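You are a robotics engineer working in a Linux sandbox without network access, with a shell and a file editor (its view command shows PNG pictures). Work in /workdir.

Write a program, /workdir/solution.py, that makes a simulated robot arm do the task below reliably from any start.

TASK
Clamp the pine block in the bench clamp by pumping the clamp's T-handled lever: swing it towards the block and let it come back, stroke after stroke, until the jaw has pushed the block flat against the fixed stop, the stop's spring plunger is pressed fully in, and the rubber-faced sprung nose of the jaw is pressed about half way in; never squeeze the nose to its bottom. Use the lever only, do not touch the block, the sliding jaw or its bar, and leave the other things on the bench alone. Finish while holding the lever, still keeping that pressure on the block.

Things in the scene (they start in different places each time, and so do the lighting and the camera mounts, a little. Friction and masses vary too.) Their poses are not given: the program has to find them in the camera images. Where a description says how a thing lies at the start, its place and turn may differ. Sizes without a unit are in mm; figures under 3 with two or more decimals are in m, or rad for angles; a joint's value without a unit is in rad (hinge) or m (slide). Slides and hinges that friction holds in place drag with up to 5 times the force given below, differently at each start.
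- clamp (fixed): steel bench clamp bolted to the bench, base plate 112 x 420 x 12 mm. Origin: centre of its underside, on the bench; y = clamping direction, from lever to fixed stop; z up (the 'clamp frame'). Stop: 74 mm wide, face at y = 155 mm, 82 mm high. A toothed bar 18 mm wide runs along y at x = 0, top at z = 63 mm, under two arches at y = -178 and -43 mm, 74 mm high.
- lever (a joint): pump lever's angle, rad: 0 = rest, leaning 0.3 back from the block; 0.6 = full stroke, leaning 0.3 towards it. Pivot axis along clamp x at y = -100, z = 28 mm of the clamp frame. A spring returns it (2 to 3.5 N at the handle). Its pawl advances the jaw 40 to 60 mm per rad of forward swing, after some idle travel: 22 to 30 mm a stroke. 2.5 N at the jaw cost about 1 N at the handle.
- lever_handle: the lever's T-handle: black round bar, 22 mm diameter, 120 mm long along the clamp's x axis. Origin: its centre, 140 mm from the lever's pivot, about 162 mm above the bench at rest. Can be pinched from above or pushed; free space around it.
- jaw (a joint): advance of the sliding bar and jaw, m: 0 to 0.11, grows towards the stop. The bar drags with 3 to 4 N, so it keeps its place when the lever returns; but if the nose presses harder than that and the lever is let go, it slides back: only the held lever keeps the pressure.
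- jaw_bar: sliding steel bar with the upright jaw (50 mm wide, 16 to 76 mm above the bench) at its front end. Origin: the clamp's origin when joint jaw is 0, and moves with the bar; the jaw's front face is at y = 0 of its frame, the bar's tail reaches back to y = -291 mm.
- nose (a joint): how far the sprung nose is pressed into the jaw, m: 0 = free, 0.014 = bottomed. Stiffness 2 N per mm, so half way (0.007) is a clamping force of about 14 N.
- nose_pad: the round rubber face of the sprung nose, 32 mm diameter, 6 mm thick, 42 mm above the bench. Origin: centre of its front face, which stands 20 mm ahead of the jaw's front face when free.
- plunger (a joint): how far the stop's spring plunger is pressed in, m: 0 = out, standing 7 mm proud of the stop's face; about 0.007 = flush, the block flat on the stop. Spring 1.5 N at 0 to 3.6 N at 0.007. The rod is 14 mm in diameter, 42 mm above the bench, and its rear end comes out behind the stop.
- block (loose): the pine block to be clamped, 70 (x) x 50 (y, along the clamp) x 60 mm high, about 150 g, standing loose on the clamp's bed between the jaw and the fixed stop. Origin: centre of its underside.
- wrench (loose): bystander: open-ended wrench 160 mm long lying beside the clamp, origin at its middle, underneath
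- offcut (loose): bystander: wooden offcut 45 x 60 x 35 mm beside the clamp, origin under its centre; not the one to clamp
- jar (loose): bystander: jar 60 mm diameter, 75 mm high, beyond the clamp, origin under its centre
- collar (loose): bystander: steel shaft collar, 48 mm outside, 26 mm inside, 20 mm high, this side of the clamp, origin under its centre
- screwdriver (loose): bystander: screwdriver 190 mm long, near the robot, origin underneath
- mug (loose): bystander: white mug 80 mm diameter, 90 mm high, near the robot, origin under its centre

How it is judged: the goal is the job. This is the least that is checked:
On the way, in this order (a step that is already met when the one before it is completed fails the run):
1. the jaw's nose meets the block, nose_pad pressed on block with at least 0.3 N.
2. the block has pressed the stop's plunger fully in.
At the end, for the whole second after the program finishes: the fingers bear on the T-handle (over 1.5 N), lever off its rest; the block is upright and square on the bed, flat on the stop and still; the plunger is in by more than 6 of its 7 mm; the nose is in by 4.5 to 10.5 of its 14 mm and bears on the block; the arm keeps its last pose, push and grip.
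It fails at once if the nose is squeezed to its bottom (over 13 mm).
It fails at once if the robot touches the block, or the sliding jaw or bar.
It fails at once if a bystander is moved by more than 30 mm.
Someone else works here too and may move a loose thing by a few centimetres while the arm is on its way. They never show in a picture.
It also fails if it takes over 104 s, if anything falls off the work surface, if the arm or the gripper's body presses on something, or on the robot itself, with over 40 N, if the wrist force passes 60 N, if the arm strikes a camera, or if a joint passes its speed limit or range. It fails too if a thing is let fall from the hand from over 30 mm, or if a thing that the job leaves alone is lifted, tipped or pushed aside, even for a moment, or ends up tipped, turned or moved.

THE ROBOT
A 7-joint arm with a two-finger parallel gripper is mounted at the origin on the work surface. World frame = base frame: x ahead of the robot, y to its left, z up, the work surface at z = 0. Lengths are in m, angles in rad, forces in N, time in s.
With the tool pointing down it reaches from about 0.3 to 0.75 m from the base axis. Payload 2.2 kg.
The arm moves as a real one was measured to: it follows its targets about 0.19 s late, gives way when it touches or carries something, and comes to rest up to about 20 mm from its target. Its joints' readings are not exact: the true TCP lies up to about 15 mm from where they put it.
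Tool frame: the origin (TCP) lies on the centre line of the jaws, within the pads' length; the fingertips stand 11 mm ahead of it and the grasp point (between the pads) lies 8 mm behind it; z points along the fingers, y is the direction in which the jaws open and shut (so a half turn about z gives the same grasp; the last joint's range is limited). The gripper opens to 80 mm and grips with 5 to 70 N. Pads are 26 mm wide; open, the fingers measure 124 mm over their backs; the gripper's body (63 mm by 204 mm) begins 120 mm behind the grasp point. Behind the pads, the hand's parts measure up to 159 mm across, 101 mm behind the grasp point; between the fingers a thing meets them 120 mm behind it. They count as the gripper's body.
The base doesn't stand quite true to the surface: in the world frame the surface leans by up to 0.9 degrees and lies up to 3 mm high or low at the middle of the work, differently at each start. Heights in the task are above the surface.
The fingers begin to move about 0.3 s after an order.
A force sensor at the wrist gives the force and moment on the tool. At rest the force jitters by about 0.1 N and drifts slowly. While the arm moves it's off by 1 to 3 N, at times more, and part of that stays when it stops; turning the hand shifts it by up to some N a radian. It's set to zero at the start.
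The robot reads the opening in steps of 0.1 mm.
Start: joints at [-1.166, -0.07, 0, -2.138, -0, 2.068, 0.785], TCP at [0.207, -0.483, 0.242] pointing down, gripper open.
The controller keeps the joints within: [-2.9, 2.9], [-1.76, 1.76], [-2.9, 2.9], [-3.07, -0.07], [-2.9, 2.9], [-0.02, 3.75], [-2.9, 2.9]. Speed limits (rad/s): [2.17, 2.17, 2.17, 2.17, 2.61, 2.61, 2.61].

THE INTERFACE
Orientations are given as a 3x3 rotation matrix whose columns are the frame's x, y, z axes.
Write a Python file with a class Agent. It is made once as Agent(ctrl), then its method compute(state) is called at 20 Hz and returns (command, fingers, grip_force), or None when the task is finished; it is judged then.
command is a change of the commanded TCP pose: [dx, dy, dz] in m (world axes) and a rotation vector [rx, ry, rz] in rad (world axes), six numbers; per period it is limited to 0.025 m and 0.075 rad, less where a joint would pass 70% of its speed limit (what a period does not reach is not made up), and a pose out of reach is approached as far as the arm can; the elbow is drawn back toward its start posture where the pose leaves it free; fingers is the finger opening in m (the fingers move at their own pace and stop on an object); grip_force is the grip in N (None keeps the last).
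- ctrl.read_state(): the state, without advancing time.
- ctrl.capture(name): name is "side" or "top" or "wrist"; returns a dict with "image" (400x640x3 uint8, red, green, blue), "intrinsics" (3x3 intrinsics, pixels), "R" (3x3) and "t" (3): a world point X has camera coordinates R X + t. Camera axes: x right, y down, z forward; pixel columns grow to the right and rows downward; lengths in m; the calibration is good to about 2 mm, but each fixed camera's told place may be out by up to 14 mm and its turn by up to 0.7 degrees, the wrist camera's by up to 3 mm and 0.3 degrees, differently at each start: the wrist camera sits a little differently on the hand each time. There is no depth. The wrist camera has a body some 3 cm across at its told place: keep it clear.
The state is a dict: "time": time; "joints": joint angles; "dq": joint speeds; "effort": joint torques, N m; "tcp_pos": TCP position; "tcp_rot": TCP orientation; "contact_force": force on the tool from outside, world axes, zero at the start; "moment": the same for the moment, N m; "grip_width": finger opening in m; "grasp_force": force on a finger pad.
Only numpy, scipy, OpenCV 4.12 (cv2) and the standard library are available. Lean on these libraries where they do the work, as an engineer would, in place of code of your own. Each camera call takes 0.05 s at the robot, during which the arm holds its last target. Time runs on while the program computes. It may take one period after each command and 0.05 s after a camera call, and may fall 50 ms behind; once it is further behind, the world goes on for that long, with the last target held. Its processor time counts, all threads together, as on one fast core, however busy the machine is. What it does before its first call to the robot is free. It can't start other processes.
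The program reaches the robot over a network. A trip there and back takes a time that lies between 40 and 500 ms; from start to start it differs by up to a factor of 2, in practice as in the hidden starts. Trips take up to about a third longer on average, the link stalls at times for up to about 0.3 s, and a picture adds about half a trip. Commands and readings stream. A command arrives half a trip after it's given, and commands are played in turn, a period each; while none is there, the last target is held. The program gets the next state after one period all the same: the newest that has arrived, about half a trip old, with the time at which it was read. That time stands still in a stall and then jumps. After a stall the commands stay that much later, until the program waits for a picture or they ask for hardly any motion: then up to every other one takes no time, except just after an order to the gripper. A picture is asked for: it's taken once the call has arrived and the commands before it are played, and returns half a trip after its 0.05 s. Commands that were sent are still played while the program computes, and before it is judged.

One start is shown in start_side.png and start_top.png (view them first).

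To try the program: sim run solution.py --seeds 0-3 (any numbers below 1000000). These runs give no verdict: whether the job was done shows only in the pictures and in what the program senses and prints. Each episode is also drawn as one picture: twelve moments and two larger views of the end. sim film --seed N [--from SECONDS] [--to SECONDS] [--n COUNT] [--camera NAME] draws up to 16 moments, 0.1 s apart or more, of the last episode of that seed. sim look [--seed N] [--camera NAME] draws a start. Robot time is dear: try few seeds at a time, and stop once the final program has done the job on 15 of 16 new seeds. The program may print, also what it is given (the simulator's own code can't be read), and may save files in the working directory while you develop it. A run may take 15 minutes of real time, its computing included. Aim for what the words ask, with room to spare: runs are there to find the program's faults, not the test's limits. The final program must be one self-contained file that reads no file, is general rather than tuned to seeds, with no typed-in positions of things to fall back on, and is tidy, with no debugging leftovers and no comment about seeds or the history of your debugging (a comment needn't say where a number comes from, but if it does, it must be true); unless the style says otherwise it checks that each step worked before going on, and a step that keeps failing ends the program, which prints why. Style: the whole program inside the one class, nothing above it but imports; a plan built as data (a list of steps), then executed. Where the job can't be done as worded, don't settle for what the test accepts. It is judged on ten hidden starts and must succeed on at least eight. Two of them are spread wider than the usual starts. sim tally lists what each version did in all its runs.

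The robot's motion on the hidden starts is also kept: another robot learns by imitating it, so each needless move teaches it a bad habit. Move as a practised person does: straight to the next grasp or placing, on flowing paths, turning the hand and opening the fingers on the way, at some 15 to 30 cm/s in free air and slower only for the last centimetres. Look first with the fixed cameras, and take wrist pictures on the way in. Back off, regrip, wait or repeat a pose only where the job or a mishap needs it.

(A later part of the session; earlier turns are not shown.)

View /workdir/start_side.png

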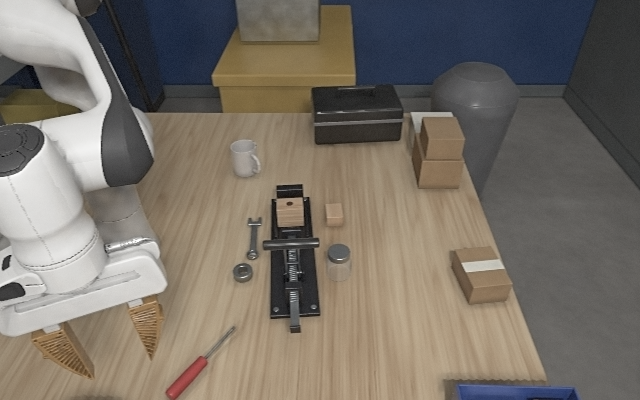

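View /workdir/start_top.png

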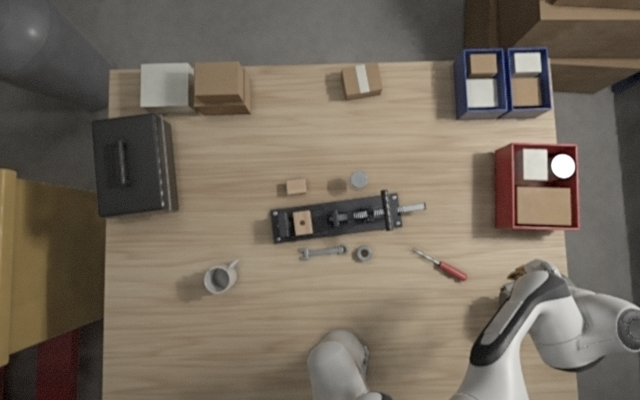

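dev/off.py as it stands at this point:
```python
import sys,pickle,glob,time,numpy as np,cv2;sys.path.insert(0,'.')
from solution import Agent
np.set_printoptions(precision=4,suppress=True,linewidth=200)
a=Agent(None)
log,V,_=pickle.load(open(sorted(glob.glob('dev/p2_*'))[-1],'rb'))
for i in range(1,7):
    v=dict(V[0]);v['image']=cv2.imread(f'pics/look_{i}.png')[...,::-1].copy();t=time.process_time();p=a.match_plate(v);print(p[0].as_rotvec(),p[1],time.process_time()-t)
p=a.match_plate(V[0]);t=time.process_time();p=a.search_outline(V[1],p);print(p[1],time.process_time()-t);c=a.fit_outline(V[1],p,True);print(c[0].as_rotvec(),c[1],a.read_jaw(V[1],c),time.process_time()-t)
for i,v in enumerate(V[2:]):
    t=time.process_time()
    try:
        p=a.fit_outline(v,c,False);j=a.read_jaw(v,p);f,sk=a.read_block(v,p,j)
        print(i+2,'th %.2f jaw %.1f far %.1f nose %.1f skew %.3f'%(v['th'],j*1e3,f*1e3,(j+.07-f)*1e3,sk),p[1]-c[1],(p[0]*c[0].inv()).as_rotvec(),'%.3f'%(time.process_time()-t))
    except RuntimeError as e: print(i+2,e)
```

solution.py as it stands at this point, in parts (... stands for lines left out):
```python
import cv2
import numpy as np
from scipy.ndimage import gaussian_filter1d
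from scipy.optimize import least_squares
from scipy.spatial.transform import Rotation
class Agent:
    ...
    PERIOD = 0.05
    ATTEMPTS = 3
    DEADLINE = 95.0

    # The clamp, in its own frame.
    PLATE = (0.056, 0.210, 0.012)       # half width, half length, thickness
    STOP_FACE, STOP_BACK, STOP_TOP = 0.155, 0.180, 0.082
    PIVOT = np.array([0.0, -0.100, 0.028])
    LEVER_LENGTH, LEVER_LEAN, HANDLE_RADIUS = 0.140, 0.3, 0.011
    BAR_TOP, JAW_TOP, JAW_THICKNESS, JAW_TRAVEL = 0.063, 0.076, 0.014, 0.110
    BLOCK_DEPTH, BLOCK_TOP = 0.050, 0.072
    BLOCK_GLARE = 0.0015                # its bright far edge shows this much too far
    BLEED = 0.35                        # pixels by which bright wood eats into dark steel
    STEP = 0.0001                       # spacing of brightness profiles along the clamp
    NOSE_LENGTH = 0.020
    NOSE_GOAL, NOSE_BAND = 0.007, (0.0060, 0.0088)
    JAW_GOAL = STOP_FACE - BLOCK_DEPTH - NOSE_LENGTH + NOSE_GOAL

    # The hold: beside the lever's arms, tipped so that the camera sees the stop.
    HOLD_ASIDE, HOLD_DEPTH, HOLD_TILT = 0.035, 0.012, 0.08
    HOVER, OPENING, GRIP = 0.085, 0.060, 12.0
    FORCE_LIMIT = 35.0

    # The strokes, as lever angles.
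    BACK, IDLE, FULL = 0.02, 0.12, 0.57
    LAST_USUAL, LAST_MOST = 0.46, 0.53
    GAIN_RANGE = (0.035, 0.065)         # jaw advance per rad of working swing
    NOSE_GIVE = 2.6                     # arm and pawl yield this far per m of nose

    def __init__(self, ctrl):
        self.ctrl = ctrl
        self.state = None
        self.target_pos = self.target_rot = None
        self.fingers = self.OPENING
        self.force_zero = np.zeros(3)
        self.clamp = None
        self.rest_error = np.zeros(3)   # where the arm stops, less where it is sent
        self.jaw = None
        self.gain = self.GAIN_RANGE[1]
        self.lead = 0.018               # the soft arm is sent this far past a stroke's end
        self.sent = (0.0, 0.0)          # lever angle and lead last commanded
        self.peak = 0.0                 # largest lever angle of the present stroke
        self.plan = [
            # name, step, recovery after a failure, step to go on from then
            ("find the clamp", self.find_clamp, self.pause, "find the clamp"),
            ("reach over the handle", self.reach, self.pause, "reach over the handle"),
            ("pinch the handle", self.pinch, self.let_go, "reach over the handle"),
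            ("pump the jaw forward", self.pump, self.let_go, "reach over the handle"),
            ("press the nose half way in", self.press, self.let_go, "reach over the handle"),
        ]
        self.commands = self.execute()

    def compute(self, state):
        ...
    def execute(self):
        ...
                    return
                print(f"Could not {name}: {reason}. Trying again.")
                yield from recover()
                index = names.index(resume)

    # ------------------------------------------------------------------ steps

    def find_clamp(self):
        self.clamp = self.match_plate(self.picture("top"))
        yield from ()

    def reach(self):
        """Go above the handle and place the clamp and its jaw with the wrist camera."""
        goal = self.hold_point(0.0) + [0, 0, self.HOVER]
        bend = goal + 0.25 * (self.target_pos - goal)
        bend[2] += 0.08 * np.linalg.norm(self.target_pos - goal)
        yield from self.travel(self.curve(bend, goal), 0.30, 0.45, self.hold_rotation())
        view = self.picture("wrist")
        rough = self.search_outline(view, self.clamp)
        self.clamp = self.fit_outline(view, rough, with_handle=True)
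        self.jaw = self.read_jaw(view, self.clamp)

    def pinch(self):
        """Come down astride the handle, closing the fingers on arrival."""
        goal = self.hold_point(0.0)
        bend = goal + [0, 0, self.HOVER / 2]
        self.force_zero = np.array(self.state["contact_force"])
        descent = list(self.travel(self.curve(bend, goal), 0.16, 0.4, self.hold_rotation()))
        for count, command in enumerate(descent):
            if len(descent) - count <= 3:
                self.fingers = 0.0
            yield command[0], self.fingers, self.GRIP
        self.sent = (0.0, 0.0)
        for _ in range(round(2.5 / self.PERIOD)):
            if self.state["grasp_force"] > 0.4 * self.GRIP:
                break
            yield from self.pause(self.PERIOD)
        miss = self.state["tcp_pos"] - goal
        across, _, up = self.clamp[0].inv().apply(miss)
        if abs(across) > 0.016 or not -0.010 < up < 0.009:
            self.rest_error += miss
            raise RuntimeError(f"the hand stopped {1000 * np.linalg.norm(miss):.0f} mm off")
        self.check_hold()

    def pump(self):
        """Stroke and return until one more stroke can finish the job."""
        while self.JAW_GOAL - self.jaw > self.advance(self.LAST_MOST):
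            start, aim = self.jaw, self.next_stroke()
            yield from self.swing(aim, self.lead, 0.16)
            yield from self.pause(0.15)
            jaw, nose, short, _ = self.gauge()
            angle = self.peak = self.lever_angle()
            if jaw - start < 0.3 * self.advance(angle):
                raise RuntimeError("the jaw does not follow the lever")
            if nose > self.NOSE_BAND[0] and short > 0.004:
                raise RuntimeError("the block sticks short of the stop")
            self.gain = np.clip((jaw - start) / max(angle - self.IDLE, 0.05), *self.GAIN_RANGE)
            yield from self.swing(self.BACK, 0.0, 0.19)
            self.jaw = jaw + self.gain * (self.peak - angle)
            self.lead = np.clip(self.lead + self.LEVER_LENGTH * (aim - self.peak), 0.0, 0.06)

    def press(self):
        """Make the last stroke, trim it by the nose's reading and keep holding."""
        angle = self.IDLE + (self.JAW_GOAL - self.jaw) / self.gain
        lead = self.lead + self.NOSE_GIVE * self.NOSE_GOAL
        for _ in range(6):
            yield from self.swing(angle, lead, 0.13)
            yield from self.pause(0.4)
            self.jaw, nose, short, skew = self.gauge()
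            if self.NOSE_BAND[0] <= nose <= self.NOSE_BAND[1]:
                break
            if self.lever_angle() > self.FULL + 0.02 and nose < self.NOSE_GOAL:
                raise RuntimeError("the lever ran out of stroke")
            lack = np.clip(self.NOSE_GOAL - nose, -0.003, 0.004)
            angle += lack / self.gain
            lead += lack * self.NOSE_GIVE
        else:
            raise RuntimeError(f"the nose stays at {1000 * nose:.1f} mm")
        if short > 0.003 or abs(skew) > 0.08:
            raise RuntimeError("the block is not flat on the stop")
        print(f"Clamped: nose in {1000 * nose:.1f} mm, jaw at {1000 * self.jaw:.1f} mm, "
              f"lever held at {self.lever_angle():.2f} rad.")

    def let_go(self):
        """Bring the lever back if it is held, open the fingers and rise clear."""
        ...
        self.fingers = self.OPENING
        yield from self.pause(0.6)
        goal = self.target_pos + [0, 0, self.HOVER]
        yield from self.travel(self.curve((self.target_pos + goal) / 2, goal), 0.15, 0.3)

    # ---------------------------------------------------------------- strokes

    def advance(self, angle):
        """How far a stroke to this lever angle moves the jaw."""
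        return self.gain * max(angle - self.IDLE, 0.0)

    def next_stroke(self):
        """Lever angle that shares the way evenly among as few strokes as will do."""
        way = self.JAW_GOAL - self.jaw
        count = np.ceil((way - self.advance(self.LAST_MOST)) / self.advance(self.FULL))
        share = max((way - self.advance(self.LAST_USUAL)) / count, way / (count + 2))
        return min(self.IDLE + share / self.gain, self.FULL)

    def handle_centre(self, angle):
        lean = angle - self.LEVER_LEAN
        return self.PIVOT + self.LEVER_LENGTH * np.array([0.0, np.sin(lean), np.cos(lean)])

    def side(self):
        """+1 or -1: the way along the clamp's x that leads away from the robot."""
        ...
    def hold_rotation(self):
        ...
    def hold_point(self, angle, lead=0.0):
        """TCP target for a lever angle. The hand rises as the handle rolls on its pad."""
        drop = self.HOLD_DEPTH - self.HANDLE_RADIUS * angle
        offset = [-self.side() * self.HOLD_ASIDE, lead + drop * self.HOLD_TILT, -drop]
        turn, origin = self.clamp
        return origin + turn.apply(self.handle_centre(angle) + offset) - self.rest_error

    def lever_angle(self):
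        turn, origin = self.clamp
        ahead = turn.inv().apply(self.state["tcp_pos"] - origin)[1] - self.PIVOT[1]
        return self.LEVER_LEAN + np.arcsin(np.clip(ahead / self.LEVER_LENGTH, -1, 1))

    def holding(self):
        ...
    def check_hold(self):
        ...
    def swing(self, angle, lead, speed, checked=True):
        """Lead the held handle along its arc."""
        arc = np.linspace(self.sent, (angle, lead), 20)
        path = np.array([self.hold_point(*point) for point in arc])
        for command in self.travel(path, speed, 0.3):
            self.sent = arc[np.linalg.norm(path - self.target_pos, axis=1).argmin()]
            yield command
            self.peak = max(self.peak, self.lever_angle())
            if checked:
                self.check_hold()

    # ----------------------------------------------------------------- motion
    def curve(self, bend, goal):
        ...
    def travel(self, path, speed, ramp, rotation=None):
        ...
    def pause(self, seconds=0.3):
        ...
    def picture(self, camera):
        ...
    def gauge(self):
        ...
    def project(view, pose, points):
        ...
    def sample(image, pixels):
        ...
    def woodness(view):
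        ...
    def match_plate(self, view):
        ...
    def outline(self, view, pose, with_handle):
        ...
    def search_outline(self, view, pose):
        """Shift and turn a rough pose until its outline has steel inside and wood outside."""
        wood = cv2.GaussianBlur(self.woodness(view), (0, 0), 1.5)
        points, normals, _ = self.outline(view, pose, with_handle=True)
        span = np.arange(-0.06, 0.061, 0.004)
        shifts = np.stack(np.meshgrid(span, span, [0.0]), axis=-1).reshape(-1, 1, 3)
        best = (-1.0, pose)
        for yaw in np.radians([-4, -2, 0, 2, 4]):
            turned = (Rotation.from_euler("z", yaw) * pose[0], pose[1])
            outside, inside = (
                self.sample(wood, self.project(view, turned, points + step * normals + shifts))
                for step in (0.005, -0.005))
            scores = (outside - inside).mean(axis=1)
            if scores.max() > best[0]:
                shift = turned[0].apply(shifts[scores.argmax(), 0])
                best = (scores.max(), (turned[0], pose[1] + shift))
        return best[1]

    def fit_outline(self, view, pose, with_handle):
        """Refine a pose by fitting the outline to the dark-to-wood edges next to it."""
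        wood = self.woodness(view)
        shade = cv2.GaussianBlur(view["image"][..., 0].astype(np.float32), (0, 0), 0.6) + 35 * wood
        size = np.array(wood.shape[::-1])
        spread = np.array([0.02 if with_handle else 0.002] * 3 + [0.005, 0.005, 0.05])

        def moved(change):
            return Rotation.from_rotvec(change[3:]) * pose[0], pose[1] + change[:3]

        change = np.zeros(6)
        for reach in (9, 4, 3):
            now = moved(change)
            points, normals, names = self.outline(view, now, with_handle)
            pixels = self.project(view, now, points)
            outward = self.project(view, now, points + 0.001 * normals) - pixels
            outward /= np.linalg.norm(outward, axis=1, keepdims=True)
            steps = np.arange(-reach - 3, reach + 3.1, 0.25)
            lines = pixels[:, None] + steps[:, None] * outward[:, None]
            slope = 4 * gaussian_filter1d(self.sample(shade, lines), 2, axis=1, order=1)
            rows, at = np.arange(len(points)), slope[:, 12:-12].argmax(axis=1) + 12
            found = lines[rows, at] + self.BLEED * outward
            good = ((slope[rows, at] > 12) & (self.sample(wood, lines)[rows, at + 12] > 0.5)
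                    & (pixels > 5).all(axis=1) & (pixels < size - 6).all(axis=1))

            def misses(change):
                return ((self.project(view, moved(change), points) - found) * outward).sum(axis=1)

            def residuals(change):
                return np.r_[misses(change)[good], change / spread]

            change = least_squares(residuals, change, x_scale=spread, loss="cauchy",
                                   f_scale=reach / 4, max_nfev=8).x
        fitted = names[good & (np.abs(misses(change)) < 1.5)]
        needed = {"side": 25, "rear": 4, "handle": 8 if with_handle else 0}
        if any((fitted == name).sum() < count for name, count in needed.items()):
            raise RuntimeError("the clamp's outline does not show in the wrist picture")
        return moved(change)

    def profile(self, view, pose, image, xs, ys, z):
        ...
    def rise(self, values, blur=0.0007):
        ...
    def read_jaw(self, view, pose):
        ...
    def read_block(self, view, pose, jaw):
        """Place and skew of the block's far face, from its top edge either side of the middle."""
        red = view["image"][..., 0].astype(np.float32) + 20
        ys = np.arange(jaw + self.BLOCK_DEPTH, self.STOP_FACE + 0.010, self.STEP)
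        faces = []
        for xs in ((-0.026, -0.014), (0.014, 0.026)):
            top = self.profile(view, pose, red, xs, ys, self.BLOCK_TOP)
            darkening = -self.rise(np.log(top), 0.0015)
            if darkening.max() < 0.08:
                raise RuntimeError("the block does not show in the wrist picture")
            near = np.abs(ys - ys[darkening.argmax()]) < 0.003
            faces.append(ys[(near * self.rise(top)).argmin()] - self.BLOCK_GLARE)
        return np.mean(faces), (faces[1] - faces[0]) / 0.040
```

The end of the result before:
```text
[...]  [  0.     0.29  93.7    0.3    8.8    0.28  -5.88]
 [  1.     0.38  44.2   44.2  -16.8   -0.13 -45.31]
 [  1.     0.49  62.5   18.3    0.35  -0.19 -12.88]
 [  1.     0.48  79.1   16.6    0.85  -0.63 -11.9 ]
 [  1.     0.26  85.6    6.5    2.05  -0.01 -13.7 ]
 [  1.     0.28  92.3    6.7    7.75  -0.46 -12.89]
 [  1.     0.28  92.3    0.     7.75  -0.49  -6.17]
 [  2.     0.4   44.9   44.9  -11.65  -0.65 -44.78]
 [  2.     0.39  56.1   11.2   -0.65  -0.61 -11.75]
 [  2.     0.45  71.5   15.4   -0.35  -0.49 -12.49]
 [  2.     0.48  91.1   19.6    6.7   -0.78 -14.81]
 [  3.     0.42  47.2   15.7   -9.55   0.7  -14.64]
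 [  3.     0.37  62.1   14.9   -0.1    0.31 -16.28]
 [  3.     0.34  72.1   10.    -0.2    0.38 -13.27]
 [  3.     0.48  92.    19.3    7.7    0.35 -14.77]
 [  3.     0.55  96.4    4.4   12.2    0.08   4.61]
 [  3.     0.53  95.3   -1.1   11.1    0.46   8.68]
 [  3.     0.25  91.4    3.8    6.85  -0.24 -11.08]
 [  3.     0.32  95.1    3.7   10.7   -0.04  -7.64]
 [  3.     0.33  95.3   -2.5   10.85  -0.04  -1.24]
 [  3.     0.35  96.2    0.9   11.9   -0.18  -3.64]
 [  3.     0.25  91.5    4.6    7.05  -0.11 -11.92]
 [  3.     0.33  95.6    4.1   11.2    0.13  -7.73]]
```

```bash
cd /workdir; python - <<'E'
s=open('solution.py').read()
def rep(a,b):
    global s
    assert s.count(a)==1,a
    s=s.replace(a,b)
def between(a,b,new):
    global s
    i=s.index(a);j=s.index(b,i);s=s[:i]+new+s[j:]
between("    BLOCK_DEPTH, BLOCK_TOP","    def __init__",'''    BLOCK_DEPTH, BLOCK_TOP = 0.050, 0.072
    NOSE_LENGTH = 0.020
    NOSE_GOAL, NOSE_BAND = 0.007, (0.0058, 0.0088)
    JAW_GOAL = STOP_FACE - BLOCK_DEPTH - NOSE_LENGTH + NOSE_GOAL

    # The ratchet: at lever angle a the pawl has moved PAWL[0] * a + PAWL[1] * a**2.
    PAWL, TOOTH = (0.028, 0.033), 0.006
    TEETH_A_STROKE = 4
    LAST_STROKE = 0.0245                # most pawl travel that leaves room for trimming
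    BACK, FULL = 0.02, 0.6              # lever angles at the ends of a stroke

    # The hold: beside the lever's arms, tipped so that the camera sees the stop.
    HOLD_ASIDE, HOLD_DEPTH, HOLD_TILT = 0.035, 0.012, 0.08
    HOVER, OPENING, GRIP = 0.085, 0.060, 17.0
    NOSE_GIVE = 2.1                     # the arm yields this many mm per mm of nose
    FORCE_LIMIT = 32.0

    # The pictures.
    BLEED = 0.35                        # pixels by which bright wood eats into dark steel
    BLOCK_GLARE = 0.001                 # the block's far edge shows this much too far
    STEP = 0.0001                       # spacing of brightness profiles along the clamp

''')
rep("0.063, 0.076, 0.014, 0.110","0.063, 0.076, 0.0145, 0.110")
rep("""        self.gain = self.GAIN_RANGE[1]
""","""        self.tooth = None               # jaw advance less pawl travel, in the last stroke
""")
rep("""        self.jaw = None
""","""        self.hold_shift = 0.0           # where the handle was felt, less where it was seen
        self.jaw = None
""")
rep("""        goal = self.hold_point(0.0)
        bend = goal + [0, 0, self.HOVER / 2]
""","""        self.hold_shift = 0.0
        goal = self.hold_point(0.0)
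        bend = goal + [0, 0, self.HOVER / 2]
""")
rep("""        self.check_hold()

    def pump""","""        self.check_hold()
        self.hold_shift = np.clip(self.LEVER_LENGTH * self.lever_angle(), -0.004, 0.004)

    def pump""")
between("    def pump(self)","        else:\n            raise RuntimeError(f\"the nose stays",'''    def pump(self):
        """Stroke and return until one more stroke can finish the job."""
        while (way := self.JAW_GOAL - self.LAST_STROKE - self.next_tooth()) > 0:
            teeth = np.ceil(way / self.TOOTH)
            share = np.ceil(teeth / np.ceil(teeth / self.TEETH_A_STROKE))
            # Half a tooth extra, so that the pawl is sure to drop in on its way back.
            aim = self.angle_for((share + 0.5) * self.TOOTH)
            yield from self.swing(aim, self.lead, 0.16)
            yield from self.pause(0.15)
            jaw, nose, short, _ = self.gauge()
            self.peak = self.lever_angle()
            if abs(jaw - self.jaw - self.pawl_travel(self.peak) + self.TOOTH / 2) > 1.3 * self.TOOTH:
                raise RuntimeError("the jaw does not follow the lever")
            if nose > self.NOSE_BAND[0] and short > 0.004:
                raise RuntimeError("the block sticks short of the stop")
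            self.tooth = jaw - self.pawl_travel(self.peak)
            yield from self.swing(self.BACK, 0.0, 0.19)
            self.jaw = self.tooth + self.pawl_travel(self.peak)
            self.lead = np.clip(self.lead + self.LEVER_LENGTH * (aim - self.peak), 0.0, 0.045)

    def press(self):
        """Make the last stroke, trim it by the nose's reading and keep holding."""
        travel = self.JAW_GOAL - self.next_tooth()
        lead = self.lead + self.NOSE_GIVE * self.NOSE_GOAL
        for speed in [0.13] + [0.06] * 5:
            yield from self.swing(self.angle_for(travel), lead, speed)
            yield from self.pause(0.35)
            self.jaw, nose, short, skew = self.gauge()
            if self.NOSE_BAND[0] <= nose <= self.NOSE_BAND[1]:
                break
            if self.lever_angle() > self.FULL - 0.01 and nose < self.NOSE_GOAL:
                raise RuntimeError("the lever ran out of stroke")
            lack = np.clip(self.NOSE_GOAL - nose, -0.003, 0.005)
            travel += lack
            lead += lack * self.NOSE_GIVE
''')
between("    def advance(self","    def handle_centre",'''    def pawl_travel(self, angle):
        return self.PAWL[0] * angle + self.PAWL[1] * angle ** 2

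    def angle_for(self, travel):
        """Lever angle at which the pawl has moved this far."""
        angles = np.linspace(0.0, self.FULL + 0.05, 60)
        return np.interp(travel, self.pawl_travel(angles), angles)

    def next_tooth(self):
        """Jaw advance less pawl travel in the coming stroke; if in doubt, the larger."""
        if self.tooth is None:
            return self.jaw
        return self.tooth + self.TOOTH * np.floor((self.jaw + 0.0008 - self.tooth) / self.TOOTH)

''')
rep("""        offset = [-self.side() * self.HOLD_ASIDE, lead + drop * self.HOLD_TILT, -drop]
""","""        offset = [-self.side() * self.HOLD_ASIDE, self.hold_shift + lead, -drop]
""")
rep("""        ahead = turn.inv().apply(self.state["tcp_pos"] - origin)[1] - self.PIVOT[1]
""","""        held = turn.inv().apply(self.state["tcp_pos"] - origin)
        ahead = held[1] - self.hold_shift - self.PIVOT[1]
""")
rep("""        path = np.array([self.hold_point(*point) for point in arc])
""","""        path = np.array([self.target_pos] + [self.hold_point(*point) for point in arc[1:]])
""")
open('solution.py','w').write(s)
w=open('dev/wrap.txt').read().replace("gain %.1f","tooth %.1f").replace("s.gain*1e3","(r[0]-s.pawl_travel(s.lever_angle()))*1e3").replace("s.jaw*1e3,s.lever_angle())","s.jaw*1e3,s.hold_shift/.14)")
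open('dev/wrap.txt','w').write(w)
E
python - <<'E'
import pickle,glob,numpy as np
np.set_printoptions(precision=1,suppress=True,linewidth=200)
log,V,c=pickle.load(open(sorted(glob.glob('/workdir/dev/r_*'))[0],'rb'))
prev=None
for st,p,f in log[40:125]:
    print('%.2f'%st['time'],p*1e3,st['tcp_pos']*1e3,f,'%.1f %.1f'%(st['grip_width']*1e3,st['grasp_force']))
E
cat solution.py dev/wrap.txt > dev/logged.py; sim run dev/logged.py --seeds 1-4
```

```text
2.51 [481.9 -34.5 239.2] [ 394.5 -197.   256.5] 0.06 60.0 0.0
2.56 [485.6 -28.5 237.2] [ 401.  -183.6  256.1] 0.06 60.0 0.0
2.62 [488.  -24.6 235.9] [ 408.8 -165.8  255.6] 0.06 60.0 0.0
2.67 [489.2 -22.5 235.1] [ 414.  -152.5  255.2] 0.06 60.0 0.0
2.71 [489.7 -21.7 234.8] [ 417.3 -143.6  254.8] 0.06 60.0 0.0
2.73 [489.9 -21.6 234.7] [ 418.8 -139.2  254.6] 0.06 60.0 0.0
2.77 [477.6 -36.8 148.6] [ 423.4 -125.9  254.1] 0.06 60.0 0.0
3.62 [477.6 -36.8 148.6] [483.5 -20.4 232.8] 0.06 60.0 0.0
3.67 [477.6 -36.8 148.6] [483.6 -20.6 233. ] 0.06 60.0 0.0
3.72 [477.6 -36.8 148.6] [483.8 -20.7 233.2] 0.06 60.0 0.0
3.77 [477.6 -36.8 148.6] [483.8 -20.7 233.3] 0.06 60.0 0.0
3.82 [477.6 -36.8 148.6] [483.9 -20.7 233.3] 0.06 60.0 0.0
3.87 [477.6 -36.8 148.6] [483.9 -20.7 233.3] 0.06 60.0 0.0
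3.92 [477.6 -36.8 148.6] [483.9 -20.7 233.3] 0.06 60.0 0.0
3.98 [477.6 -36.8 148.6] [483.9 -20.7 233.3] 0.06 60.0 0.0
4.03 [477.6 -36.8 148.6] [483.9 -20.7 233.3] 0.06 60.0 0.0
4.07 [477.6 -36.8 148.6] [483.9 -20.6 233.4] 0.06 60.0 0.0
4.08 [477.6 -36.8 148.6] [483.9 -20.6 233.4] 0.06 60.0 0.0
4.13 [477.6 -36.8 148.6] [483.9 -20.5 233.5] 0.06 60.0 0.0
4.18 [477.6 -36.8 148.6] [483.9 -20.5 233.6] 0.06 60.0 0.0
4.28 [477.6 -36.8 148.6] [484.  -20.6 233.5] 0.06 60.0 0.0
4.32 [477.6 -36.8 148.6] [484.2 -21.  233. ] 0.06 60.0 0.0
4.32 [477.6 -36.8 148.6] [484.2 -21.  233. ] 0.06 60.0 0.0
4.37 [477.6 -36.8 148.6] [484.5 -21.9 231.6] 0.0 60.0 0.0
4.42 [477.6 -36.8 148.6] [484.7 -23.2 228.6] 0.0 60.0 0.0
4.48 [477.6 -36.8 148.6] [484.4 -25.5 222.3] 0.0 60.0 0.0
4.53 [477.6 -36.8 148.6] [483.6 -27.4 216. ] 0.0 60.0 0.0
4.59 [477.6 -36.8 148.6] [482.4 -29.5 207.5] 0.0 60.0 0.0
4.64 [477.6 -36.8 148.6] [481.3 -31.2 199.7] 0.0 60.0 0.0
4.72 [477.6 -36.8 148.6] [479.6 -33.2 187.8] 0.0 60.0 0.0
4.73 [477.6 -36.8 148.6] [479.3 -33.6 185.2] 0.0 60.0 0.0
4.73 [477.6 -36.8 148.6] [479.3 -33.6 185.2] 0.0 60.0 0.0
4.73 [477.6 -36.8 148.6] [479.3 -33.6 185.2] 0.0 60.0 0.0
4.92 [477.6 -36.8 148.6] [476.5 -35.4 160.1] 0.0 60.0 0.0
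4.94 [477.6 -36.8 148.6] [476.2 -35.5 157.6] 0.0 60.0 0.0
4.99 [477.6 -36.8 148.6] [475.9 -35.4 153.6] 0.0 60.0 0.0
5.04 [477.6 -36.8 148.6] [475.7 -35.3 150.9] 0.0 60.0 0.0
5.11 [477.6 -36.8 148.6] [475.7 -35.1 149.1] 0.0 60.0 0.0
5.16 [477.6 -36.8 148.6] [475.9 -35.  148.7] 0.0 58.4 0.0
5.22 [477.6 -36.8 148.6] [476.  -34.9 148.8] 0.0 53.9 0.0
5.27 [477.6 -36.8 148.6] [476.  -34.8 148.8] 0.0 49.2 0.0
5.32 [477.6 -36.8 148.6] [476.1 -34.7 148.9] 0.0 44.3 0.0
5.37 [477.6 -36.8 148.6] [476.1 -34.7 148.9] 0.0 39.4 0.0
5.42 [477.6 -36.8 148.6] [476.1 -34.7 149. ] 0.0 34.3 0.0
5.47 [477.6 -36.8 148.6] [476.2 -34.7 149. ] 0.0 29.4 0.0
5.52 [477.6 -36.8 148.6] [476.2 -34.7 149. ] 0.0 24.4 0.0
5.56 [477.7 -36.5 148.6] [476.2 -34.5 149.1] 0.0 20.2 6.9
5.61 [478.  -35.4 149. ] [476.4 -33.8 149.2] 0.0 19.7 12.0
5.66 [478.8 -32.8 149.8] [476.4 -34.  149.2] 0.0 19.7 12.0
5.72 [480.2 -28.4 151. ] [476.4 -34.  149.2] 0.0 19.7 12.0
5.78 [482.  -22.5 152.5] [476.4 -34.  149.3] 0.0 19.7 12.0
5.80 [484.1 -15.7 154. ] [476.4 -34.  149.3] 0.0 19.7 12.0
5.83 [486.3  -8.6 155.4] [476.4 -34.  149.3] 0.0 19.7 12.0
5.88 [488.5  -1.4 156.5] [476.4 -34.  149.2] 0.0 19.7 12.0
5.92 [490.7   5.8 157.4] [476.4 -34.  149.3] 0.0 19.7 12.0
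5.92 [492.9  13.  158.1] [476.4 -34.  149.3] 0.0 19.7 12.0
5.97 [495.1  20.  158.5] [476.4 -34.  149.3] 0.0 19.7 12.0
6.03 [497.   26.  158.7] [476.4 -34.  149.3] 0.0 19.7 12.0
6.17 [498.3  30.6 158.7] [476.4 -34.  149.3] 0.0 19.7 12.0
6.21 [499.2  33.3 158.6] [476.4 -33.9 149.3] 0.0 19.7 12.0
6.26 [499.5  34.4 158.6] [476.4 -33.8 149.3] 0.0 19.7 12.0
6.30 [499.6  34.7 158.6] [476.5 -33.6 149.3] 0.0 19.7 12.0
6.35 [499.6  34.7 158.6] [476.7 -32.9 149.4] 0.0 19.7 12.0
6.40 [499.6  34.7 158.6] [477.3 -31.2 149.9] 0.0 19.7 12.0
6.47 [499.6  34.7 158.6] [478.8 -26.9 151.1] 0.0 19.7 12.0
6.52 [499.5  34.4 158.6] [480.3 -22.3 152.4] 0.0 19.7 12.0
7.26 [499.1  33.  158.6] [491.8  15.1 158.7] 0.0 19.8 12.0
7.31 [498.1  29.7 158.7] [491.8  15.1 158.7] 0.0 19.8 12.0
7.36 [496.4  24.3 158.6] [491.8  15.1 158.7] 0.0 19.8 12.0
7.42 [494.2  17.  158.3] [491.8  15.1 158.7] 0.0 19.8 12.0
7.47 [491.6   8.6 157.7] [491.8  15.1 158.7] 0.0 19.8 12.0
7.52 [488.9  -0.1 156.8] [491.8  15.1 158.7] 0.0 19.8 12.0
7.57 [486.2  -8.7 155.5] [491.8  15.1 158.7] 0.0 19.8 12.0
7.62 [483.7 -17.  153.9] [491.8  15.1 158.7] 0.0 19.8 12.0
7.65 [481.5 -24.1 152.3] [491.8  15.1 158.7] 0.0 19.8 12.0
7.70 [479.9 -29.4 150.9] [491.8  15.1 158.7] 0.0 19.8 12.0
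7.75 [478.9 -32.5 150.1] [491.8  14.9 158.7] 0.0 19.8 12.0
7.79 [478.5 -33.9 149.7] [491.8  14.7 158.7] 0.0 19.8 12.0
7.84 [478.4 -34.2 149.6] [491.8  14.2 158.7] 0.0 19.7 12.0
7.89 [478.5 -34.  149.7] [491.8  14.  158.7] 0.0 19.7 12.0
7.95 [478.8 -32.8 150. ] [491.7  13.6 158.6] 0.0 19.7 12.0
8.00 [479.6 -30.2 150.7] [491.3  12.2 158.5] 0.0 19.7 12.0
8.05 [480.9 -25.9 151.9] [490.4   9.1 158.4] 0.0 19.7 12.0
8.10 [482.8 -20.  153.3] [489.1   4.3 158.3] 0.0 19.7 12.0
8.14 [484.8 -13.2 154.8] [487.6  -0.8 158.1] 0.0 19.7 12.0
seed 1: ran (15.77 s, 0.29 s of it while the program computed)
  peaks (forces smoothed over 0.04 s; joint_speed as a share of its limit): {'wrist_N': 16.46, 'joint_speed': 0.19}
  printed:
    t 5.4 pinched jaw 30.0 th 0.007 off [ 1.   1.  -2.3] clamp [542.4 -14.4  -0.3] [-0.9  0.3 17.4]
    t 7.2 sent 0.575 lead 18.0 th 0.505 tooth 29.5 | jaw 52.0 nose -5.0 short 28.0 skew -0.007 off [ 1.8  0.  -2.4] F [ -0.7 -10.2  -0.3]
    t 9.8 sent 0.575 lead 27.8 th 0.563 tooth 47.1 | jaw 73.3 nose -0.6 short 11.1 skew -0.007 off [ 1.8  0.  -1.5] F [ -1.  -10.7  -0.3]
    t 12.8 sent 0.478 lead 44.2 th 0.483 tooth 70.9 | jaw 92.1 nose 7.2 short 0.1 skew -0.005 off [ 1.8  0.  -0.7] F [ -1.2 -16.1  -0.5]
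    Clamped: nose in 7.2 mm, jaw at 92.1 mm, lever held at 0.48 rad.
    t 14.3 sent 0.478 lead 44.2 th 0.484 tooth 70.9 | jaw 92.2 nose 7.3 short 0.1 skew -0.005 off [ 1.8  0.  -0.6] F [ -1.7 -16.5  -0.6]
seed 2: ran (15.77 s, 0.28 s of it while the program computed)
  peaks (forces smoothed over 0.04 s; joint_speed as a share of its limit): {'wrist_N': 16.84, 'joint_speed': 0.2}
  printed:
    t 5.6 pinched jaw 32.8 th 0.017 off [-2.   2.3  0.5] clamp [552.6  87.4  -1. ] [  0.1  -0.  -17.1]
    t 7.3 sent 0.479 lead 18.0 th 0.442 tooth 29.3 | jaw 48.1 nose -13.3 short 23.6 skew -0.010 off [-1.7  0.   0.1] F [-0.3 -9.6  2.7]
    t 9.9 sent 0.575 lead 23.3 th 0.557 tooth 46.9 | jaw 72.7 nose 0.1 short 12.4 skew 0.013 off [-1.7  0.   1.4] F [  0.7 -10.6   3. ]
    t 12.9 sent 0.481 lead 40.5 th 0.496 tooth 70.9 | jaw 92.9 nose 8.0 short 0.1 skew 0.010 off [-1.2  0.   1.7] F [ -1.6 -16.3   5.4]
    Clamped: nose in 8.0 mm, jaw at 92.9 mm, lever held at 0.50 rad.
    t 14.2 sent 0.481 lead 40.5 th 0.496 tooth 70.8 | jaw 92.8 nose 8.0 short 0.2 skew 0.012 off [-1.2  0.   1.7] F [ -1.2 -16.3   4.8]
seed 3: ran (14.78 s, 0.28 s of it while the program computed)
  peaks (forces smoothed over 0.04 s; joint_speed as a share of its limit): {'wrist_N': 13.5, 'joint_speed': 0.18}
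  printed:
    t 5.3 pinched jaw 31.8 th 0.018 off [-0.1  2.4 -1.7] clamp [570.6  43.9  -1.3] [-0.4 -0.1  2.7]
    t 6.9 sent 0.479 lead 18.0 th 0.491 tooth 29.6 | jaw 51.3 nose -5.9 short 27.8 skew 0.000 off [ 0.3 -0.  -1.9] F [-1.8 -7.   1.2]
    t 9.2 sent 0.575 lead 16.3 th 0.560 tooth 47.3 | jaw 73.3 nose 0.0 short 11.7 skew 0.013 off [ 0.3 -0.   0.6] F [-1.6 -7.9  1.7]
    t 12.0 sent 0.475 lead 33.0 th 0.479 tooth 70.9 | jaw 91.9 nose 7.1 short 0.2 skew 0.012 off [ 0.4 -0.   1.3] F [ -2.9 -13.2   3.5]
    Clamped: nose in 7.1 mm, jaw at 91.9 mm, lever held at 0.48 rad.
    t 13.3 sent 0.475 lead 33.0 th 0.479 tooth 71.0 | jaw 92.0 nose 7.2 short 0.2 skew 0.017 off [ 0.4 -0.   1.3] F [ -2.9 -13.    3.8]
seed 4: ran (15.22 s, 0.28 s of it while the program computed)
  peaks (forces smoothed over 0.04 s; joint_speed as a share of its limit): {'wrist_N': 13.28, 'joint_speed': 0.18}
  printed:
    t 5.5 pinched jaw 42.8 th 0.018 off [-0.9  2.4 -1.5] clamp [591.9 -39.2  -0.1] [ -1.    0.1 -17.4]
    t 7.3 sent 0.479 lead 18.0 th 0.469 tooth 41.7 | jaw 62.1 nose 0.0 short 22.9 skew 0.008 off [-0.3  0.  -2.2] F [ 2.3 -7.  -1.3]
    t 9.5 sent 0.372 lead 19.4 th 0.374 tooth 59.2 | jaw 74.3 nose -0.4 short 10.3 skew 0.005 off [-0.2  0.   0.8] F [ 1.9 -7.5 -0.2]
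    t 12.3 sent 0.475 lead 33.9 th 0.470 tooth 71.1 | jaw 91.5 nose 6.8 short 0.3 skew 0.007 off [0.1 0.  1.9] F [  1.3 -12.9   1.6]
    Clamped: nose in 6.8 mm, jaw at 91.5 mm, lever held at 0.47 rad.
    t 13.7 sent 0.475 lead 33.9 th 0.470 tooth 71.1 | jaw 91.6 nose 6.9 short 0.3 skew 0.010 off [0.1 0.  1.9] F [  1.  -13.1   2.2]
seed 1 drawn, picture: /workdir/pics/film_12_1.png
seed 2 drawn, picture: /workdir/pics/film_12_2.png
seed 3 drawn, picture: /workdir/pics/film_12_3.png
seed 4 drawn, picture: /workdir/pics/film_12_4.png
4 run
```

View /workdir/pics/film_12_4.png

```bash
cd /workdir; python - <<'E'
s=open('solution.py').read()
def rep(a,b):
    global s
    assert s.count(a)==1,a
    s=s.replace(a,b)
rep("""        descent = list(self.travel(self.curve(bend, goal), 0.16, 0.4, self.hold_rotation()))
        for count, command in enumerate(descent):
            if len(descent) - count <= 3:
                self.fingers = 0.0
            yield command[0], self.fingers, self.GRIP
""","""        for command in self.travel(self.curve(bend, goal), 0.16, 0.4, self.hold_rotation()):
            yield command
            if np.linalg.norm(self.target_pos - goal) < 0.022:    # the fingers start late
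                self.fingers = 0.0
""")
rep("""        rough = self.search_outline(view, self.clamp)
        self.clamp = self.fit_outline(view, rough, with_handle=True)
""","""        self.clamp = self.search_outline(view, self.clamp)
        self.clamp = self.fit_outline(view, self.clamp, with_handle=True)
""")
rep("""    def find_clamp(self):
""","""    def find_clamp(self):
        \"\"\"Place the clamp roughly with the top camera; the arm stays still.\"\"\"
""")
rep("self.LAST_STROKE - self.next_tooth())","self.LAST_STROKE - self.next_tooth(-0.001))")
rep("self.JAW_GOAL - self.next_tooth()\n","self.JAW_GOAL - self.next_tooth(+0.001)\n")
rep('''    def next_tooth(self):
        """Jaw advance less pawl travel in the coming stroke; if in doubt, the larger."""
''','''    def next_tooth(self, doubt):
        """Jaw advance less pawl travel in the coming stroke; doubt tips a close call."""
''')
rep("self.jaw + 0.0008 -","self.jaw + doubt -")
rep("self.STOP_FACE + 0.010, self.STEP)\n        faces","self.STOP_FACE + 0.006, self.STEP)\n        faces")
rep("""        ys = np.arange(jaw + self.BLOCK_DEPTH, ""","""        ys = np.arange(jaw + 0.8 * self.BLOCK_DEPTH, """)
rep("""            if abs(jaw - self.jaw - self.pawl_travel(self.peak) + self.TOOTH / 2) > 1.3 * self.TOOTH:
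""","""            idle = self.pawl_travel(self.peak) - (jaw - self.jaw)
            if not -self.TOOTH < idle < 2 * self.TOOTH:
""")
rep("    def pump(self):\n        \"\"\"Stroke and return until one more stroke can finish the job.\"\"\"\n","    def pump(self):\n        \"\"\"Stroke and return until one more stroke can finish the job.\"\"\"\n")
open('solution.py','w').write(s)
E
cat > dev/stress.py <<'E'
import sys,pickle,glob,numpy as np,cv2;sys.path.insert(0,'.')
from solution import *
np.set_printoptions(precision=2,suppress=True,linewidth=200)
a=Agent(None);rng=np.random.default_rng(0)
def bad(v):
    im=v['image'].astype(np.float32)*rng.uniform(.6,1.35)*np.array([1+(t:=rng.uniform(-.06,.06)),1,1-t])
    im=cv2.GaussianBlur(im,(0,0),rng.uniform(.1,.8))+rng.normal(0,3,im.shape[:2])[...,None]
    return dict(v,image=np.clip(im,0,255).astype(np.uint8))
for f in sorted(glob.glob('dev/p2_*'))[-1:]+sorted(glob.glob('dev/r_*'))[3:]:
    log,V,_=pickle.load(open(f,'rb'));t0=a.match_plate(V[0]);c=a.fit_outline(V[1],a.search_outline(V[1],t0),True);j0=a.read_jaw(V[1],c)
    def g(v,c): p=a.fit_outline(v,c,False);j=a.read_jaw(v,p);return np.array([j,j+.07-a.read_block(v,p,j)[0]])
    ks=[3,-1];ref=[g(V[k],c) for k in ks];E=[];fails=[]
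    for n in range(25):
        try:
            t=a.match_plate(bad(V[0]));e0=[np.linalg.norm(t[1]-t0[1])*1e3,np.degrees((t[0]*t0[0].inv()).magnitude())]
            t=(Rotation.from_euler('z',rng.uniform(-.05,.05))*t0[0],c[1]*[1,1,0]+rng.uniform(-1,1,3)*[.04,.04,.015])
            v=bad(V[1]);p=a.fit_outline(v,a.search_outline(v,t),True);h=a.handle_centre(0)
            E.append(np.r_[e0,1e3*(p[0].apply(h)+p[1]-c[0].apply(h)-c[1]),1e3*(a.read_jaw(v,p)-j0),1e3*np.ravel([g(bad(V[k]),p)-r for k,r in zip(ks,ref)])])
        except RuntimeError as e: fails.append(str(e))
    print(np.abs(E).max(0),fails)
E
python dev/stress.py
```

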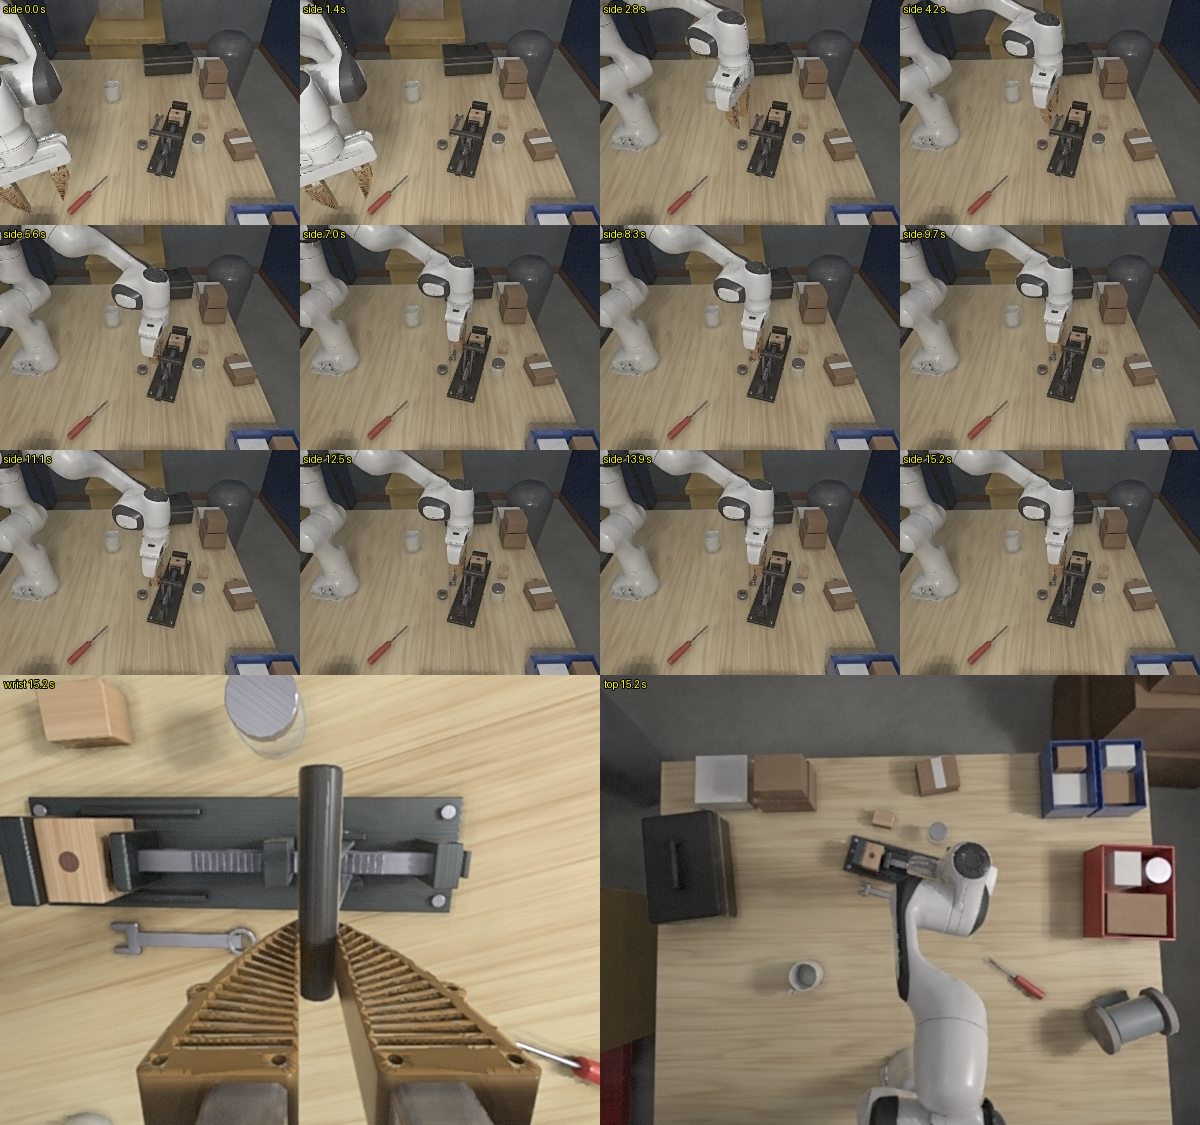

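```text
[0.   0.   0.15 0.95 0.54 0.7  0.4  0.25 1.2  0.2 ] []
[0.   0.   0.71 0.86 1.11 0.8  0.5  0.3  0.6  0.65] []
[0.   0.   0.87 0.37 0.8  0.3  0.3  0.3  0.4  0.3 ] ["the clamp's outline does not show in the wrist picture"]
[7.07 0.   0.45 0.25 0.79 0.4  0.8  0.8  0.3  0.4 ] ["the clamp's outline does not show in the wrist picture", "the clamp's outline does not show in the wrist picture", "the clamp's outline does not show in the wrist picture"]
[0.   0.   0.57 0.77 1.14 0.5  0.3  0.25 0.4  0.2 ] ["the clamp's outline does not show in the wrist picture"]
```

```bash
cd /workdir; python - <<'E'
s=open('dev/stress.py').read()
s=s.replace("    im=cv2.Gauss","    global last;last=(t,im.mean()/v['image'].mean(),v['name'],v.get('sent'))\n    im=cv2.Gauss")
s=s.replace("fails.append(str(e))","""
            import traceback;tb=e.__traceback__
            while tb.tb_next:tb=tb.tb_next
            L=tb.tb_frame.f_locals;fails.append((last,L['with_handle'],dict(zip(*np.unique(L['fitted'],return_counts=True))),(L['pose'][1]-c[1])*1e3,t[1][2]-c[1][2],L['change']*1e3))""").replace("print(np.abs(E).max(0),fails)","print(np.abs(E).max(0),*fails,sep='\\n')")
open('dev/stress.py','w').write(s)
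E
python dev/stress.py
```

```text
[0.   0.   0.15 0.95 0.54 0.7  0.4  0.25 1.2  0.2 ]
[0.   0.   0.71 0.86 1.11 0.8  0.5  0.3  0.6  0.65]
[0.   0.   0.87 0.37 0.8  0.3  0.3  0.3  0.4  0.3 ]
((0.0573423563929788, np.float64(1.042309121302501), 'wrist', (0.0, 0.0)), True, {np.str_('front'): np.int64(11), np.str_('handle'): np.int64(9), np.str_('side'): np.int64(39)}, array([ -4.45, -20.31,  13.16]), np.float64(0.013162370853864762), array([-0.59,  7.57, -3.49, 37.71, -0.29, 29.67]))
[7.07 0.   0.45 0.25 0.79 0.4  0.8  0.8  0.3  0.4 ]
((-0.0063215880951352985, np.float64(0.7575343097777737), 'wrist', (0.0, 0.0)), True, {np.str_('front'): np.int64(15), np.str_('handle'): np.int64(10), np.str_('side'): np.int64(49)}, array([  5.25, -12.82,  13.21]), np.float64(0.013208288554406759), array([ -1.47,   2.31,  -7.63,  20.89, 110.21, -19.08]))
((0.05782519611412451, np.float64(0.74987440955169), 'wrist', (0.0, 0.0)), True, {np.str_('front'): np.int64(18), np.str_('handle'): np.int64(10), np.str_('side'): np.int64(26)}, array([  6.01, -12.8 ,  11.38]), np.float64(0.011381703048951098), array([ 1.33, -0.08,  2.91,  1.35, 22.56, -2.61]))
((0.02853048204880601, np.float64(0.74663293172367), 'wrist', (0.0, 0.0)), True, {np.str_('front'): np.int64(4), np.str_('handle'): np.int64(3), np.str_('side'): np.int64(51)}, array([  4.52, -14.57,  14.3 ]), np.float64(0.014300756000582988), array([   0.72,   -3.35,   -7.01, -113.03,  282.66,  -21.3 ]))
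[0.   0.   0.57 0.77 1.14 0.5  0.3  0.25 0.4  0.2 ]
((0.048226878427813286, np.float64(1.133640070358152), 'wrist', (0.0, 0.0)), True, {np.str_('front'): np.int64(20), np.str_('handle'): np.int64(12), np.str_('side'): np.int64(44)}, array([ -9.1 , -23.26,  13.84]), np.float64(0.013840363505484985), array([ 3.71,  7.94, -0.79, 40.51,  2.22,  0.46]))
```

```bash
cd /workdir; python - <<'E'
s=open('solution.py').read()
def rep(a,b):
    global s
    assert s.count(a)==1,a
    s=s.replace(a,b)
i=s.index("        span = np.arange(-0.06, 0.061");j=s.index("    def fit_outline")
s=s[:i]+'''        for count, pitch, height, turn in ((11, 0.005, 0.011, 0.045), (4, 0.002, 0.005, 0.015)):
            span = pitch * np.arange(-count, count + 1)
            shifts = np.stack(np.meshgrid(span, span, [-height, 0, height]), -1).reshape(-1, 1, 3)
            best = (-1.0, pose)
            for yaw in (-turn, 0.0, turn):
                turned = (Rotation.from_euler("z", yaw) * pose[0], pose[1])
                outside, inside = (
                    self.sample(wood, self.project(view, turned, points + step * normals + shifts))
                    for step in (pitch + 0.001, -pitch - 0.001))
                scores = (outside - inside).mean(axis=1)
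                if scores.max() > best[0]:
                    shift = turned[0].apply(shifts[scores.argmax(), 0])
                    best = (scores.max(), (turned[0], pose[1] + shift))
            pose = best[1]
        return pose

'''+s[j:]
rep("""                return np.r_[misses(change)[good], change / spread]

            change = least_squares(residuals, change, x_scale=spread, loss="cauchy",
                                   f_scale=reach / 4, max_nfev=8).x
""","""                softened = reach / 5 * np.arcsinh(misses(change)[good] / (reach / 5))
                return np.r_[softened, change / spread]

            change = least_squares(residuals, change, x_scale=spread, max_nfev=10).x
""")
open('solution.py','w').write(s)
E
sed -i 's/\[.04,.04,.015\]/[.04,.04,.018]/;s/range(25)/range(40)/' dev/stress.py; python dev/stress.py; python dev/off.py | sed -n '7,8p;18p;23,25p;32,40p'
cat > dev/t11.py <<'E'
import sys,pickle,glob,numpy as np;sys.path.insert(0,'.')
from solution import *
a=Agent(None)
for f in sorted(glob.glob('dev/r_*')):
    log,V,c=pickle.load(open(f,'rb'));c=a.clamp=a.fit_outline(V[1],a.search_outline(V[1],a.match_plate(V[0])),True);o=[]
    for v in V[2:]:
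        a.state=v['st']
        if a.lever_angle()<.1:continue
        p=a.fit_outline(v,c,False);j=a.read_jaw(v,p);far=a.read_block(v,p,j)[0];o.append('%.1f/%.1f'%((j+.07-far)*1e3,far*1e3))
    print(*o)
E
python dev/t11.py
```

```text
[0.   0.   0.21 0.72 0.64 0.5  0.3  0.35 0.5  0.15]
[0.   0.   0.31 0.45 1.4  0.4  0.7  0.4  0.6  0.6 ]
[0.   0.   0.18 0.11 1.05 0.3  0.4  0.2  0.4  0.3 ]
[7.07 0.   0.5  0.33 1.37 0.6  0.3  0.35 0.4  0.6 ]
[0.   0.   0.35 0.74 0.87 0.6  0.5  0.3  0.4  0.3 ]
((0.0554323046714688, np.float64(1.2827913620515934), 'wrist', (0.0, 0.0)), True, {np.str_('handle'): np.int64(14), np.str_('side'): np.int64(51)}, array([-11.14, -27.97, -20.18]), np.float64(-0.015175945494842568), array([ 4.3 ,  5.98, 20.06, -0.75,  0.28,  4.6 ]))
[ 0.582 -0.046  0.   ] 0.10303971999999995
[-0.0006 -0.0005 -0.3488] [ 0.5825 -0.0476  0.0038] 0.011199999999999835 0.13065687000000015
11 th 0.42 jaw 70.6 far 140.1 nose 0.5 skew 0.010 [0.0011 0.0027 0.0012] [ 0.0015 -0.0036  0.0029] 0.023
16 th 0.32 jaw 77.2 far 147.0 nose 0.2 skew 0.008 [0.001  0.0027 0.0008] [ 0.001  -0.0023  0.0024] 0.022
17 th 0.42 jaw 81.9 far 150.3 nose 1.6 skew 0.008 [0.0012 0.0027 0.0012] [ 0.0012 -0.0031  0.003 ] 0.023
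18 th 0.52 jaw 87.8 far 154.7 nose 3.1 skew 0.007 [0.0014 0.003  0.0013] [ 0.0005 -0.0034  0.0033] 0.023
25 th 0.18 jaw 88.9 far 155.4 nose 3.5 skew 0.010 [0.001  0.0024 0.0002] [ 0.0026 -0.0034  0.0025] 0.023
26 th 0.21 jaw 89.9 far 155.2 nose 4.7 skew 0.010 [0.001  0.0026 0.0005] [ 0.0019 -0.0025  0.003 ] 0.021
27 th 0.24 jaw 91.0 far 155.1 nose 5.9 skew 0.010 [0.001  0.0027 0.0006] [ 0.0018 -0.0029  0.0023] 0.021
28 th 0.27 jaw 92.4 far 155.1 nose 7.3 skew 0.010 [0.0011 0.0027 0.0007] [ 0.002  -0.0036  0.0029] 0.022
29 th 0.30 jaw 93.7 far 155.1 nose 8.6 skew 0.010 [0.0012 0.0028 0.0008] [ 0.0022 -0.0031  0.0031] 0.023
30 th 0.31 jaw 93.8 far 155.0 nose 8.8 skew 0.007 [0.0012 0.0028 0.0009] [ 0.002  -0.0035  0.003 ] 0.023
-16.7/131.6 0.3/132.8 0.9/148.8 2.1/154.1 7.7/155.1 7.9/155.0
-11.7/127.3 -0.7/127.4 -0.3/142.6 6.8/155.0 13.8/155.1 14.0/155.0 13.9/155.1 13.9/155.0 13.8/155.0 14.0/155.0 14.3/154.9
-9.3/127.5 0.0/132.9 0.0/143.0 8.0/155.0 12.7/154.9 11.6/154.8 13.5/154.8 7.1/155.1 11.0/155.1 13.9/155.0 14.0/154.9 11.2/155.0 12.1/155.0 7.3/155.0 11.4/155.0 14.1/155.0 14.2/155.0 14.0/155.0 14.1/154.9
-5.6/127.4 0.3/143.5 7.3/155.0 7.5/154.9
0.2/132.4 -0.1/144.9 7.1/154.9 7.2/154.8
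-4.9/127.2 -0.5/144.0 7.2/155.1 7.4/155.0
-13.3/131.6 0.1/142.6 8.2/154.9 8.0/154.9
```

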